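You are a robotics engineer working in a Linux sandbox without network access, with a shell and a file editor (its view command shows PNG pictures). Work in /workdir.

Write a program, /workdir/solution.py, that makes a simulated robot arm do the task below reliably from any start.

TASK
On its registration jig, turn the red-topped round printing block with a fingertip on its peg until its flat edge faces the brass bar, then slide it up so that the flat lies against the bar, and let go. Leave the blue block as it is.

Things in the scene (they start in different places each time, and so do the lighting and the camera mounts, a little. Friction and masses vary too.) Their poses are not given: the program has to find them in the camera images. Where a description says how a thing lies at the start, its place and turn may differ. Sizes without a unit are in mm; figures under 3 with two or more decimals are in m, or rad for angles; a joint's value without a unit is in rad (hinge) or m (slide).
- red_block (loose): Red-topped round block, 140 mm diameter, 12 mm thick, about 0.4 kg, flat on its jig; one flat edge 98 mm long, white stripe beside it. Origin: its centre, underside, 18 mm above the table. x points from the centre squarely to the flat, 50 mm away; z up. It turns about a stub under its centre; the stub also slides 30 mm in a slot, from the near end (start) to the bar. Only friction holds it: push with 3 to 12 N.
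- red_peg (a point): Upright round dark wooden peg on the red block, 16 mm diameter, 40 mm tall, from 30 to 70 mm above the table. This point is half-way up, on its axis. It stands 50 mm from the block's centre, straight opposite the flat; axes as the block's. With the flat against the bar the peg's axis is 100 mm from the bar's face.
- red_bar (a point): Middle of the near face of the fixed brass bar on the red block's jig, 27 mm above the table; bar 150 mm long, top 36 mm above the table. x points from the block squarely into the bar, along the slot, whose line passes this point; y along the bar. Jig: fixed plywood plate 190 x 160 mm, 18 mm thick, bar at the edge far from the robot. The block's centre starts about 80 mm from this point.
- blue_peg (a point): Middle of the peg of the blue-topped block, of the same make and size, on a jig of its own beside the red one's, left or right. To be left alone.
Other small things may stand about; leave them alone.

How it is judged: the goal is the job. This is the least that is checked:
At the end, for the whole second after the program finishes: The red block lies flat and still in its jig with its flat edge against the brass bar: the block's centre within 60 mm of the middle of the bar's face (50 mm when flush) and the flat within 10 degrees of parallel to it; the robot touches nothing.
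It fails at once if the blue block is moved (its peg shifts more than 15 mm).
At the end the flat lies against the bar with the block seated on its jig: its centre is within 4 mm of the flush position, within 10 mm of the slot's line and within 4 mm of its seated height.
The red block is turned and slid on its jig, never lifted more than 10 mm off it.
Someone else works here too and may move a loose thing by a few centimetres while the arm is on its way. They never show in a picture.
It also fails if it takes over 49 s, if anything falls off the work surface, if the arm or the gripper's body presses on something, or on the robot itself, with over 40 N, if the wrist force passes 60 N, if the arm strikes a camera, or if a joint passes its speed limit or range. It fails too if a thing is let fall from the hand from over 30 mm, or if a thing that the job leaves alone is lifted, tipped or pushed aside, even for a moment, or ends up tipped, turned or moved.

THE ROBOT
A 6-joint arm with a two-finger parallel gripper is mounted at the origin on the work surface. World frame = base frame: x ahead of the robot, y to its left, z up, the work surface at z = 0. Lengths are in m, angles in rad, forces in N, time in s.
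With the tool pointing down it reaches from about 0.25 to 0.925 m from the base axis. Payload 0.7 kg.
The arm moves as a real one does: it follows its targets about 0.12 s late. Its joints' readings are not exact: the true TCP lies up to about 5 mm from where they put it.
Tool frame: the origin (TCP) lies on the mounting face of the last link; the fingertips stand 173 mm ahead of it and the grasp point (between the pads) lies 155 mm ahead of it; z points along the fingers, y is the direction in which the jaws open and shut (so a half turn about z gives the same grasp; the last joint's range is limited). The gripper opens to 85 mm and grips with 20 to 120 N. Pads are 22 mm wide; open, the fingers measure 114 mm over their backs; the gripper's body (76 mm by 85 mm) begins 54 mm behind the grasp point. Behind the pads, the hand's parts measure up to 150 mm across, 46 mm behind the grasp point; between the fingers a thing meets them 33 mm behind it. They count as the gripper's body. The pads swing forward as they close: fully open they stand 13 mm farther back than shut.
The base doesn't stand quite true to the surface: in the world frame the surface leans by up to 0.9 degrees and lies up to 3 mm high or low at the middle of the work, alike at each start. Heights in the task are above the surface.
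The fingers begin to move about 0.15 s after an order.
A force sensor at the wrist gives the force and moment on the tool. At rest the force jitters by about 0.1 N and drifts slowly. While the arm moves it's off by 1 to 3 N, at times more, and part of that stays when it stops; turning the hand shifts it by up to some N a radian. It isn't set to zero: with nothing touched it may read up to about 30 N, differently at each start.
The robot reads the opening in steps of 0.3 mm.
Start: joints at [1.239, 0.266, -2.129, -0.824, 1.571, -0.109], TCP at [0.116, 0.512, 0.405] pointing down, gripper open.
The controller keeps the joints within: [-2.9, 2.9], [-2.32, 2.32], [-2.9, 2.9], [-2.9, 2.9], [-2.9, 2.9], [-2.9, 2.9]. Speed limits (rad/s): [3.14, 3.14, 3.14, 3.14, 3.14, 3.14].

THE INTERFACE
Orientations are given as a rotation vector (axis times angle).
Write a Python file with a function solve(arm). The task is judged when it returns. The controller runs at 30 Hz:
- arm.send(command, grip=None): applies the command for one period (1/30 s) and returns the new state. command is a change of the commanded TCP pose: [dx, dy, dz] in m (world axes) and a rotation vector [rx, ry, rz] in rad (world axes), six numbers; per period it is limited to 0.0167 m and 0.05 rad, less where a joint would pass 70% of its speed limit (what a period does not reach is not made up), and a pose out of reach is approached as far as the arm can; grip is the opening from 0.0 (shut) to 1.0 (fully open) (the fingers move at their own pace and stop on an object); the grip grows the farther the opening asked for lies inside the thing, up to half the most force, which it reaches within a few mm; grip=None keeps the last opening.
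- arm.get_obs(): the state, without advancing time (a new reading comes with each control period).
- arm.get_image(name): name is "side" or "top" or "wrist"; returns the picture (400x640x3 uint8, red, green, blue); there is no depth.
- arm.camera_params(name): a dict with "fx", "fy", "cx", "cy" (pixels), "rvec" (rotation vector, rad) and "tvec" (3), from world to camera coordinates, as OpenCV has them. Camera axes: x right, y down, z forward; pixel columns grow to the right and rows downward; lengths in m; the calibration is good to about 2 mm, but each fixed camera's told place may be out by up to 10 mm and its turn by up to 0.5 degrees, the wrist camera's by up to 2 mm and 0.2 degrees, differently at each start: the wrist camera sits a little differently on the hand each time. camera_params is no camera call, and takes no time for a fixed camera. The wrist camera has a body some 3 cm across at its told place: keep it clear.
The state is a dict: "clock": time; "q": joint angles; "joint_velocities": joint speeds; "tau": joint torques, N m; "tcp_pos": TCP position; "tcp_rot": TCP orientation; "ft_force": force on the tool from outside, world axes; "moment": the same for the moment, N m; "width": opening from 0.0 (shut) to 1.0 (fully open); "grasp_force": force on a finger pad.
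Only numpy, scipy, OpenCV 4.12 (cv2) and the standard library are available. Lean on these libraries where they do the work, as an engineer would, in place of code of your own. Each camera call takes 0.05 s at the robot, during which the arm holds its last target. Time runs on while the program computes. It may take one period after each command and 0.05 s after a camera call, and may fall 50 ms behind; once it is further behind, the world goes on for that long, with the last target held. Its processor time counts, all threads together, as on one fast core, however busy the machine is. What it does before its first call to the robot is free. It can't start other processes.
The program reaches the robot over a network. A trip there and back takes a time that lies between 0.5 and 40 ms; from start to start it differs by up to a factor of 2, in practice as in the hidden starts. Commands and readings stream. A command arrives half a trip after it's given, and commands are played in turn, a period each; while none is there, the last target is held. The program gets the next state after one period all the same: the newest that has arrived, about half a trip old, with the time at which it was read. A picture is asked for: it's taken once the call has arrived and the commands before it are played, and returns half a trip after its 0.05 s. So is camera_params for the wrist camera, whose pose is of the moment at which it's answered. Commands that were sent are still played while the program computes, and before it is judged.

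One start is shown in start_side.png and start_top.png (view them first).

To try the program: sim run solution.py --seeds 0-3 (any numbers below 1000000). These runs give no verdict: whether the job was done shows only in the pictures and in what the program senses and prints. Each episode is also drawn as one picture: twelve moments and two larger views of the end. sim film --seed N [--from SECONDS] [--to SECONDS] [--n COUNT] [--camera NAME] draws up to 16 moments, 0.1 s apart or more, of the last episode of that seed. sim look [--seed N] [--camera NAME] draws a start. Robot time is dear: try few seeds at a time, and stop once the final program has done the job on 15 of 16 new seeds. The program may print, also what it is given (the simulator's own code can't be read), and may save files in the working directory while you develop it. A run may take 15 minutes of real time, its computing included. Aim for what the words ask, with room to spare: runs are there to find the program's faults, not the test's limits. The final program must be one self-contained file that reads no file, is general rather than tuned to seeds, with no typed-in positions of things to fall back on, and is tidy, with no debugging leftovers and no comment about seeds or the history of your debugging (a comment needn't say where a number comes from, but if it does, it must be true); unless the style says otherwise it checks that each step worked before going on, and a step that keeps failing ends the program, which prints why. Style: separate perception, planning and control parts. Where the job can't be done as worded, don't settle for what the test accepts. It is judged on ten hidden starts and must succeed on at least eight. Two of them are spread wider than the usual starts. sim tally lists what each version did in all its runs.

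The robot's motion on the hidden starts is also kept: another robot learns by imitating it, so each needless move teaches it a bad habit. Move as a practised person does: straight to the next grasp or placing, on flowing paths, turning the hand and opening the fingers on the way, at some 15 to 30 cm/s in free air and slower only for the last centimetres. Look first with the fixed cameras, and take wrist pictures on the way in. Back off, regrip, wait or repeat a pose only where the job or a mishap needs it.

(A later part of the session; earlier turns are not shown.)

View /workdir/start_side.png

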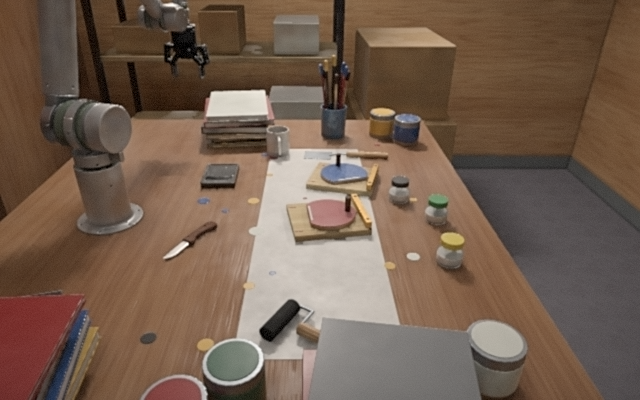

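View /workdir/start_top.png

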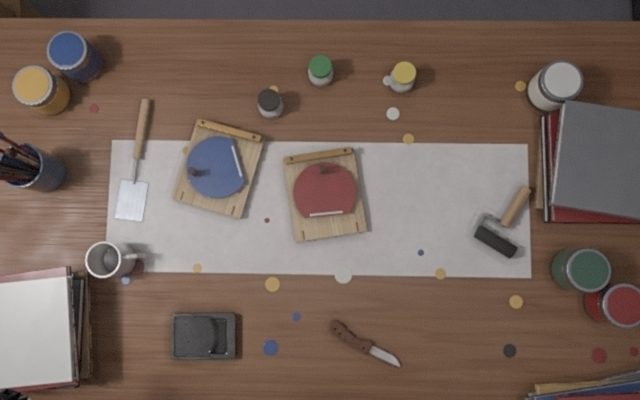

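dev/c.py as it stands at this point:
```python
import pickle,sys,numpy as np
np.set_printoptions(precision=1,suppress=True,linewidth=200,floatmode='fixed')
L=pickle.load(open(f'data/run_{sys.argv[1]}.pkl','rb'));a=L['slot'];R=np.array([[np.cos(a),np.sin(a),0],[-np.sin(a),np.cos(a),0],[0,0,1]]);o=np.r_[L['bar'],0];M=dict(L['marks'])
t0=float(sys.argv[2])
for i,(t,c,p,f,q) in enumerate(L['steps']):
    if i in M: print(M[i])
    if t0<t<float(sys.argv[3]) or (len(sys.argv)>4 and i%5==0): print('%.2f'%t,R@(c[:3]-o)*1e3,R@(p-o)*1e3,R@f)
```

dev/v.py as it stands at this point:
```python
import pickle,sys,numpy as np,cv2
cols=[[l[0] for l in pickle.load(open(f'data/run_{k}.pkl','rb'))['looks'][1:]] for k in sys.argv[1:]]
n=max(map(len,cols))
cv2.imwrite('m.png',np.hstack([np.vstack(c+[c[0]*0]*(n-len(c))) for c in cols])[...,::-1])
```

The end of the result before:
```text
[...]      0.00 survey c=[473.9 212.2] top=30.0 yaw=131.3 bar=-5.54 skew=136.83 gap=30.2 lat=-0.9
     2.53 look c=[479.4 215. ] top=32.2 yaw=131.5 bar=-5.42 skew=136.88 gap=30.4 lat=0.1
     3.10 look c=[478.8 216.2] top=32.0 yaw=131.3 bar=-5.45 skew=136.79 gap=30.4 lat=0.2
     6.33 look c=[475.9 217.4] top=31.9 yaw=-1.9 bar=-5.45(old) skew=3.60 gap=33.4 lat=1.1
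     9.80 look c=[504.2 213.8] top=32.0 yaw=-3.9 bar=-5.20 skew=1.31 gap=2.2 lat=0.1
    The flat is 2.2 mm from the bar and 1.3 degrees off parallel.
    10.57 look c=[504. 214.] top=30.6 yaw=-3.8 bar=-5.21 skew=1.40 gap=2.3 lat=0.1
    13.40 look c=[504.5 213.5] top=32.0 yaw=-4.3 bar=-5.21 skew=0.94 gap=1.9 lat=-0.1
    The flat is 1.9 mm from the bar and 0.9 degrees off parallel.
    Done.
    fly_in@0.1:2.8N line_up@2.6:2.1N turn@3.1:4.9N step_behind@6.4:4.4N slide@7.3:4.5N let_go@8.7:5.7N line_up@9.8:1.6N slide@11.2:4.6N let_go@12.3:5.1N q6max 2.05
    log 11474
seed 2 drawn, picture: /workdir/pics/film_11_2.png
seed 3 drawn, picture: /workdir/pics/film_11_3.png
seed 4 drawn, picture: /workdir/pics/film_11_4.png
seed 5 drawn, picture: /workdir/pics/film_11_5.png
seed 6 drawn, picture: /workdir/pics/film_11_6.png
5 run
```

```bash
cd /workdir; python3 dev/c.py 11474 6.0 9.0; python3 dev/c.py 11474 11.3 12.6;  python3 dev/c.py 11983 7.2 9.2; python3 dev/v.py 11983 11684 11067
```

View /workdir/m.png

View /workdir/pics/film_11_6.png

```text
fly_in
line_up
turn
6.03 [-127.9  -18.5   48.0] [-126.7  -22.2   44.9] [-1.7 -3.6 -0.3]
6.07 [-127.9  -18.5   48.0] [-126.9  -21.8   45.2] [-1.8 -3.7 -0.0]
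6.10 [-127.9  -18.5   48.0] [-127.1  -21.4   45.6] [-1.9 -3.8  0.1]
6.13 [-127.9  -18.5   48.0] [-127.3  -21.0   46.0] [-1.6 -3.6  0.1]
6.17 [-127.9  -18.5   48.0] [-127.5  -20.6   46.4] [-1.6 -3.7 -0.2]
6.20 [-127.9  -18.5   48.0] [-127.6  -20.3   46.8] [-1.8 -3.5  0.1]
6.23 [-127.9  -18.5   48.0] [-127.8  -20.0   47.1] [-1.7 -3.5  0.2]
6.27 [-127.9  -18.5   48.0] [-127.9  -19.8   47.4] [-1.6 -3.5  0.3]
step_behind
6.37 [-128.7  -19.9   48.0] [-128.2  -19.2   48.0] [-1.6 -3.6 -0.1]
6.40 [-129.8  -21.1   48.0] [-128.2  -19.2   48.1] [-1.9 -3.4 -0.2]
6.43 [-131.2  -22.2   48.0] [-128.2  -19.2   48.2] [-1.8 -3.6 -0.2]
6.47 [-132.8  -23.3   48.0] [-128.3  -19.2   48.3] [-1.1 -3.2 -0.0]
6.50 [-134.5  -24.2   48.0] [-129.1  -19.5   48.4] [-1.2 -3.0  0.1]
6.53 [-136.4  -25.0   47.9] [-130.3  -20.1   48.6] [-1.5 -3.3  0.2]
6.57 [-138.4  -25.5   47.9] [-132.0  -20.8   48.6] [-1.4 -3.7  0.3]
6.60 [-140.4  -25.9   47.9] [-133.8  -21.6   48.6] [-1.3 -3.9 -0.0]
6.63 [-142.4  -26.0   47.9] [-135.8  -22.4   48.6] [-1.8 -3.9 -0.2]
6.67 [-144.5  -25.9   47.9] [-137.7  -23.3   48.5] [-1.6 -3.4  0.2]
6.70 [-146.4  -25.6   47.9] [-139.6  -24.1   48.6] [-1.6 -2.9 -0.2]
6.73 [-148.3  -24.9   47.9] [-141.3  -24.9   48.6] [-1.3 -2.8  0.4]
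6.77 [-150.1  -23.9   47.9] [-143.0  -25.5   48.7] [-1.1 -3.4 -0.1]
6.80 [-151.7  -22.6   47.9] [-144.7  -25.8   48.8] [-1.1 -3.4  0.8]
6.83 [-153.2  -21.2   47.9] [-146.4  -25.6   48.8] [-1.1 -3.5  0.6]
6.87 [-154.5  -19.6   47.9] [-148.2  -25.0   48.9] [-1.2 -3.8  0.2]
6.90 [-155.7  -17.9   47.9] [-149.8  -23.9   49.0] [-1.6 -4.1  0.5]
6.93 [-156.8  -16.1   47.9] [-151.4  -22.6   49.0] [-1.5 -3.3  1.0]
6.97 [-157.7  -14.2   47.9] [-152.9  -21.1   49.1] [-1.4 -3.5  0.9]
7.00 [-158.4  -12.4   47.9] [-154.2  -19.3   49.1] [-2.1 -3.6  0.5]
7.03 [-159.0  -10.5   47.9] [-155.4  -17.5   49.1] [-1.9 -2.9  0.5]
7.07 [-159.4   -8.8   47.9] [-156.6  -15.7   49.1] [-1.8 -2.8  0.7]
7.10 [-159.7   -7.1   47.9] [-157.8  -13.9   49.1] [-1.9 -3.0  0.6]
7.13 [-159.8   -5.6   47.9] [-158.9  -12.1   49.1] [-1.5 -3.0  0.8]
7.17 [-159.8   -4.3   47.9] [-159.9  -10.5   49.1] [-1.3 -3.4  0.7]
7.20 [-159.6   -3.2   47.9] [-160.8   -9.0   48.9] [-1.5 -3.5  0.1]
7.23 [-159.3   -2.4   47.9] [-161.2   -7.5   48.7] [-2.0 -3.3  0.0]
7.27 [-158.8   -1.9   47.9] [-161.2   -6.0   48.6] [-1.8 -2.9  0.2]
7.30 [-158.2   -1.7   47.9] [-161.0   -4.7   48.6] [-1.6 -2.9  1.1]
slide
7.33 [-157.5   -1.6   47.9] [-160.5   -3.6   48.6] [0.1 0.3 0.3]
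7.37 [-156.6   -1.6   47.9] [-159.9   -2.8   48.6] [ 0.0 -0.0  0.2]
7.40 [-155.6   -1.5   47.9] [-159.3   -2.3   48.6] [0.3 0.2 0.2]
7.43 [-154.5   -1.4   47.9] [-158.5   -1.9   48.6] [0.4 0.1 0.0]
7.47 [-153.3   -1.3   47.9] [-157.7   -1.5   48.6] [ 0.3 -0.6 -0.1]
7.50 [-151.9   -1.1   47.9] [-156.9   -1.1   48.5] [ 0.1 -0.5 -0.5]
7.53 [-150.6   -1.0   47.9] [-156.0   -0.6   48.5] [ 0.1 -0.5 -0.4]
7.57 [-149.3   -0.9   47.9] [-155.0   -0.1   48.5] [-0.1 -0.8 -0.3]
7.60 [-147.9   -0.8   47.9] [-154.0    0.4   48.5] [-0.1 -0.5 -0.4]
7.63 [-146.6   -0.7   47.9] [-152.8    0.8   48.4] [ 0.3 -0.0 -0.5]
7.67 [-145.3   -0.6   47.9] [-151.5    1.1   48.4] [ 0.4  0.2 -0.2]
7.70 [-144.0   -0.5   47.9] [-150.2    1.1   48.4] [-2.0  0.3  0.8]
7.73 [-142.6   -0.3   47.9] [-148.8    1.1   48.3] [-1.2 -0.1  0.8]
7.77 [-141.3   -0.2   47.9] [-147.4    1.1   48.4] [-0.9 -0.0  0.7]
7.80 [-140.0   -0.1   47.9] [-145.9    1.0   48.4] [-0.9 -0.2  0.2]
7.83 [-138.6    0.0   47.9] [-144.4    0.9   48.4] [-0.6 -0.1 -0.1]
7.87 [-137.3    0.1   47.9] [-142.9    0.8   48.4] [-0.7 -0.3  0.2]
7.90 [-136.0    0.2   47.9] [-141.4    0.8   48.4] [-0.6 -0.3 -0.2]
7.93 [-134.7    0.4   47.9] [-140.0    0.7   48.4] [-0.4 -0.3 -0.6]
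7.97 [-133.3    0.5   47.9] [-138.5    0.7   48.4] [-0.5 -0.6 -0.7]
8.00 [-132.0    0.6   47.9] [-137.1    0.7   48.5] [-0.3 -0.4 -1.1]
8.03 [-130.8    0.7   47.9] [-135.7    0.7   48.5] [-0.5 -0.5 -1.2]
8.07 [-129.7    0.8   47.9] [-134.3    0.7   48.6] [-0.7 -0.7 -1.3]
8.10 [-128.6    0.9   47.9] [-132.9    0.8   48.7] [-0.8 -0.7 -0.9]
8.13 [-127.7    1.0   47.9] [-131.6    0.8   48.8] [-0.6 -0.4 -0.6]
8.17 [-126.9    1.0   47.9] [-130.4    0.9   48.8] [-0.4 -0.2 -0.6]
8.20 [-126.2    1.1   47.9] [-129.3    0.9   48.9] [-0.4 -0.4 -0.8]
8.23 [-125.6    1.1   47.9] [-128.3    1.0   49.0] [-0.1 -0.3 -1.0]
8.27 [-125.1    1.2   47.9] [-127.4    1.1   49.0] [-0.2 -0.2 -1.1]
8.30 [-124.7    1.2   47.9] [-126.7    1.1   49.1] [-0.5 -0.3 -1.2]
8.33 [-124.4    1.3   47.9] [-126.0    1.2   49.1] [-0.6 -0.2 -0.6]
8.37 [-124.1    1.3   47.9] [-125.4    1.2   49.2] [-0.6 -0.3 -0.7]
8.40 [-123.9    1.3   47.9] [-125.0    1.3   49.2] [-0.4  0.0 -0.9]
8.43 [-123.7    1.3   47.9] [-124.6    1.3   49.2] [-0.4  0.1 -0.8]
8.47 [-123.4    1.3   47.9] [-124.3    1.3   49.2] [-0.6 -0.1 -1.0]
8.50 [-123.1    1.3   47.9] [-124.0    1.3   49.2] [-0.6 -0.0 -1.0]
8.53 [-122.9    1.3   47.9] [-123.8    1.4   49.3] [-0.7 -0.1 -0.7]
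8.57 [-122.6    1.3   47.9] [-123.5    1.4   49.3] [-0.5  0.1 -0.7]
8.60 [-122.3    1.3   47.9] [-123.2    1.4   49.3] [-0.7 -0.0 -0.7]
8.63 [-122.1    1.3   47.9] [-123.0    1.4   49.2] [-2.2  0.6  0.0]
8.67 [-121.8    1.3   47.9] [-122.9    1.4   49.1] [-3.6  1.0  2.5]
let_go
8.70 [-123.3    1.3   48.1] [-122.7    1.5   49.1] [-4.2  1.5  3.6]
8.73 [-125.0    1.3   48.5] [-122.6    1.6   49.1] [-3.6  1.6  3.5]
8.77 [-126.6    1.3   49.3] [-122.6    1.6   49.1] [-3.5  1.7  3.3]
8.80 [-128.0    1.3   50.5] [-122.6    1.6   49.1] [-3.5  1.7  3.2]
8.83 [-128.8    1.3   51.9] [-122.6    1.5   49.1] [-1.4  1.9  2.3]
8.87 [-129.6    1.3   53.8] [-123.1    1.3   48.8] [ 0.4 -0.0 -0.2]
8.90 [-130.2    1.3   56.3] [-124.0    0.8   48.9] [ 0.0 -0.3 -0.9]
8.93 [-130.8    1.3   59.4] [-125.0    0.4   49.8] [-0.2 -0.2 -1.0]
8.97 [-131.2    1.3   63.1] [-126.0   -0.1   51.4] [ 0.6 -0.0 -0.7]
line_up
slide
let_go
fly_in
line_up
turn
step_behind
slide
let_go
line_up
slide
11.33 [-129.6   -0.2   46.6] [-134.4   -0.9   47.0] [-0.2  0.0 -0.6]
11.37 [-128.9   -0.1   46.6] [-133.9   -0.7   47.1] [ 0.0 -0.1 -0.5]
11.40 [-128.3    0.0   46.6] [-133.1   -0.3   47.2] [-0.0  0.3 -0.1]
11.43 [-127.8    0.1   46.6] [-132.2    0.1   47.3] [ 0.3  0.3 -0.1]
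11.47 [-127.4    0.2   46.6] [-131.4    0.5   47.4] [0.0 0.2 0.3]
11.50 [-127.1    0.2   46.6] [-130.6    0.9   47.5] [ 0.4  0.2 -0.2]
11.53 [-126.9    0.2   46.6] [-130.0    1.2   47.6] [0.6 0.3 0.1]
11.57 [-126.7    0.3   46.6] [-129.4    1.5   47.6] [ 0.3  0.0 -0.2]
11.60 [-126.4    0.3   46.6] [-129.0    1.7   47.5] [ 0.3  0.1 -0.3]
11.63 [-126.1    0.3   46.6] [-128.7    1.8   47.4] [ 0.4 -0.1 -0.4]
11.67 [-125.9    0.3   46.6] [-128.3    1.9   47.3] [ 0.5  0.0 -0.2]
11.70 [-125.6    0.3   46.6] [-128.0    1.9   47.2] [ 0.6  0.2 -0.3]
11.73 [-125.3    0.3   46.6] [-127.5    1.7   47.2] [ 0.3  0.4 -0.3]
11.77 [-125.1    0.3   46.6] [-127.1    1.6   47.2] [ 0.6  0.2 -0.1]
11.80 [-124.8    0.3   46.6] [-126.7    1.4   47.1] [ 0.5  0.1 -0.1]
11.83 [-124.5    0.3   46.6] [-126.3    1.3   47.1] [ 0.5 -0.1 -0.2]
11.87 [-124.3    0.3   46.6] [-125.9    1.1   47.1] [ 0.6  0.2 -0.4]
11.90 [-124.0    0.3   46.6] [-125.5    1.0   47.1] [-0.0  0.0 -0.2]
11.93 [-123.7    0.3   46.6] [-125.1    0.8   47.1] [ 0.3 -0.0 -0.1]
11.97 [-123.5    0.3   46.6] [-124.7    0.7   47.1] [ 0.1 -0.1 -0.2]
12.00 [-123.2    0.3   46.6] [-124.4    0.6   47.1] [-0.0 -0.0 -0.2]
12.03 [-122.9    0.3   46.6] [-124.1    0.6   47.1] [-0.0  0.2 -0.3]
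12.07 [-122.7    0.3   46.6] [-123.7    0.5   47.1] [-0.1  0.1 -0.2]
12.10 [-122.4    0.3   46.6] [-123.4    0.5   47.1] [ 0.0  0.1 -0.3]
12.13 [-122.1    0.3   46.6] [-123.1    0.4   47.1] [ 0.3  0.1 -0.2]
12.17 [-121.9    0.3   46.6] [-122.9    0.4   47.1] [ 0.2  0.3 -0.3]
12.20 [-121.6    0.3   46.6] [-122.6    0.4   47.1] [-0.6  0.2 -0.0]
12.23 [-121.3    0.3   46.6] [-122.4    0.4   47.0] [-2.5  0.8  1.4]
12.27 [-121.1    0.3   46.6] [-122.3    0.4   47.0] [-3.6  1.2  2.5]
let_go
12.30 [-122.6    0.3   46.8] [-122.1    0.4   47.0] [-3.9  1.6  2.9]
12.33 [-124.2    0.3   47.2] [-122.0    0.5   47.0] [-3.4  1.8  2.3]
12.37 [-125.9    0.3   48.0] [-122.0    0.5   47.0] [-3.2  1.5  2.3]
12.40 [-127.2    0.3   49.1] [-122.0    0.5   47.0] [-3.4  1.6  2.2]
12.43 [-128.1    0.3   50.6] [-122.1    0.5   47.0] [-1.4  2.0  1.8]
12.47 [-128.8    0.3   52.4] [-122.5    0.2   46.8] [ 0.8  0.3 -0.8]
12.50 [-129.5    0.3   54.9] [-123.4   -0.2   47.1] [ 0.5  0.2 -1.0]
12.53 [-130.0    0.3   58.1] [-124.4   -0.7   48.2] [-0.0  0.1 -0.9]
12.57 [-130.5    0.3   61.7] [-125.3   -1.1   50.0] [ 0.3  0.3 -0.7]
fly_in
line_up
turn
step_behind
slide
7.23 [-143.3    0.4   45.9] [-149.2    0.2   44.1] [-0.5 -0.3  0.3]
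7.27 [-142.0    0.6   45.9] [-147.7    0.3   44.2] [-0.3 -0.6  0.7]
7.30 [-140.6    0.7   45.9] [-146.3    0.4   44.3] [ 0.1 -0.1  0.1]
7.33 [-139.3    0.8   45.9] [-144.9    0.5   44.5] [-1.4  0.1 -0.9]
7.37 [-138.0    1.0   45.9] [-143.4    0.7   44.8] [-1.4 -0.0 -0.5]
7.40 [-136.7    1.1   45.9] [-142.0    0.8   45.1] [-1.0 -0.1 -0.6]
7.43 [-135.3    1.2   45.9] [-140.5    0.9   45.3] [-0.8 -0.6 -0.1]
7.47 [-134.1    1.4   45.9] [-139.1    1.0   45.5] [-0.7 -0.3 -0.3]
7.50 [-132.9    1.5   45.9] [-137.7    1.2   45.7] [-0.7 -0.2 -0.4]
7.53 [-131.9    1.6   45.9] [-136.4    1.3   45.8] [-0.6 -0.4 -0.1]
7.57 [-130.9    1.7   45.9] [-135.1    1.4   46.0] [-0.7 -0.2  0.0]
7.60 [-130.1    1.8   45.9] [-133.8    1.5   46.1] [-0.5 -0.3  0.1]
7.63 [-129.4    1.9   45.9] [-132.7    1.6   46.2] [-0.6 -0.4 -0.4]
7.67 [-128.7    1.9   45.9] [-131.7    1.7   46.2] [-0.5 -0.1 -0.3]
7.70 [-128.2    2.0   45.9] [-130.8    1.8   46.3] [-0.7 -0.1 -0.6]
7.73 [-127.8    2.0   45.9] [-130.0    1.9   46.3] [-0.8 -0.3 -0.7]
7.77 [-127.4    2.1   45.9] [-129.3    2.0   46.3] [-1.1 -0.2 -0.5]
7.80 [-127.2    2.1   45.9] [-128.7    2.0   46.4] [-1.0 -0.2 -0.2]
7.83 [-126.9    2.1   45.9] [-128.2    2.1   46.4] [-0.8 -0.7 -0.5]
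7.87 [-126.9    2.1   45.9] [-127.8    2.1   46.4] [-1.2 -0.3 -0.4]
7.90 [-126.6    2.1   45.9] [-127.4    2.2   46.4] [-1.1 -0.5 -0.5]
7.93 [-126.3    2.1   45.9] [-127.2    2.2   46.4] [-1.0 -0.4 -0.4]
7.97 [-126.1    2.1   45.9] [-127.0    2.2   46.4] [-0.9 -0.4 -0.2]
8.00 [-125.8    2.1   45.9] [-126.7    2.2   46.4] [-0.8 -0.3 -0.0]
8.03 [-125.5    2.1   45.9] [-126.5    2.2   46.4] [-1.0 -0.2 -0.0]
8.07 [-125.3    2.1   45.9] [-126.2    2.2   46.4] [-1.0 -0.0  0.0]
8.10 [-125.0    2.1   45.9] [-126.0    2.2   46.4] [-0.7 -0.2  0.3]
8.13 [-124.7    2.1   45.9] [-125.7    2.2   46.4] [-0.9 -0.2 -0.1]
8.17 [-124.5    2.1   45.9] [-125.4    2.2   46.4] [-0.8 -0.4 -0.2]
8.20 [-124.2    2.1   45.9] [-125.1    2.2   46.4] [-0.8 -0.2 -0.1]
8.23 [-123.9    2.1   45.9] [-124.9    2.2   46.4] [-0.9 -0.2 -0.2]
8.27 [-123.7    2.1   45.9] [-124.6    2.2   46.4] [-1.1 -0.1 -0.4]
8.30 [-123.4    2.1   45.9] [-124.3    2.2   46.4] [-1.0 -0.1 -0.3]
8.33 [-123.1    2.1   45.9] [-124.1    2.2   46.4] [-0.9 -0.2 -0.4]
8.37 [-122.9    2.1   45.9] [-123.8    2.2   46.4] [-1.0 -0.2 -0.4]
8.40 [-122.6    2.1   45.9] [-123.5    2.2   46.4] [-0.7 -0.1 -0.4]
8.43 [-122.3    2.1   45.9] [-123.3    2.2   46.4] [-0.7 -0.3 -0.4]
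8.47 [-122.1    2.1   45.9] [-123.0    2.2   46.4] [-0.4 -0.3 -0.4]
8.50 [-121.8    2.1   45.9] [-122.7    2.2   46.4] [-0.6 -0.3 -0.5]
8.53 [-121.5    2.1   45.9] [-122.5    2.2   46.4] [-0.7 -0.1 -0.3]
8.57 [-121.3    2.1   45.9] [-122.2    2.2   46.4] [-0.7 -0.3 -0.6]
8.60 [-121.0    2.1   45.9] [-121.9    2.2   46.4] [-0.7 -0.3 -0.6]
8.63 [-120.7    2.1   45.9] [-121.7    2.2   46.4] [-0.7 -0.4 -0.5]
8.67 [-120.5    2.1   45.9] [-121.4    2.2   46.4] [-0.7 -0.2 -0.4]
8.70 [-120.2    2.1   45.9] [-121.1    2.2   46.4] [-0.7 -0.3 -0.5]
8.73 [-119.9    2.1   45.9] [-120.9    2.2   46.4] [-1.4  0.2 -0.7]
8.77 [-119.7    2.1   45.9] [-120.7    2.2   46.3] [-2.1  0.3  0.4]
8.80 [-119.4    2.1   45.9] [-120.5    2.2   46.3] [-2.1  0.4  0.8]
8.83 [-119.1    2.1   45.9] [-120.3    2.3   46.3] [-4.0  0.0  1.8]
let_go
8.87 [-120.6    2.1   46.0] [-120.2    2.3   46.3] [-5.5 -0.1  3.9]
8.90 [-122.3    2.1   46.5] [-120.1    2.3   46.3] [-5.9 -0.2  3.3]
8.93 [-123.9    2.1   47.3] [-120.1    2.3   46.3] [-6.0 -0.1  1.7]
8.97 [-125.3    2.1   48.4] [-120.1    2.3   46.4] [-5.9 -0.2 -0.0]
9.00 [-126.1    2.1   49.9] [-120.3    2.3   46.7] [-1.1 -0.3 -1.1]
9.03 [-126.9    2.1   51.7] [-120.9    2.4   47.5] [-0.2 -0.4 -0.4]
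9.07 [-127.5    2.1   54.2] [-121.8    2.6   48.6] [ 0.2 -0.6 -0.1]
9.10 [-128.1    2.1   57.3] [-122.9    2.9   50.1] [-0.5 -0.4 -0.5]
9.13 [-128.5    2.1   61.0] [-124.0    3.1   52.1] [ 0.0 -0.8 -0.6]
9.17 [-128.9    2.1   65.2] [-125.0    3.3   54.3] [ 0.1 -1.0 -0.7]
```

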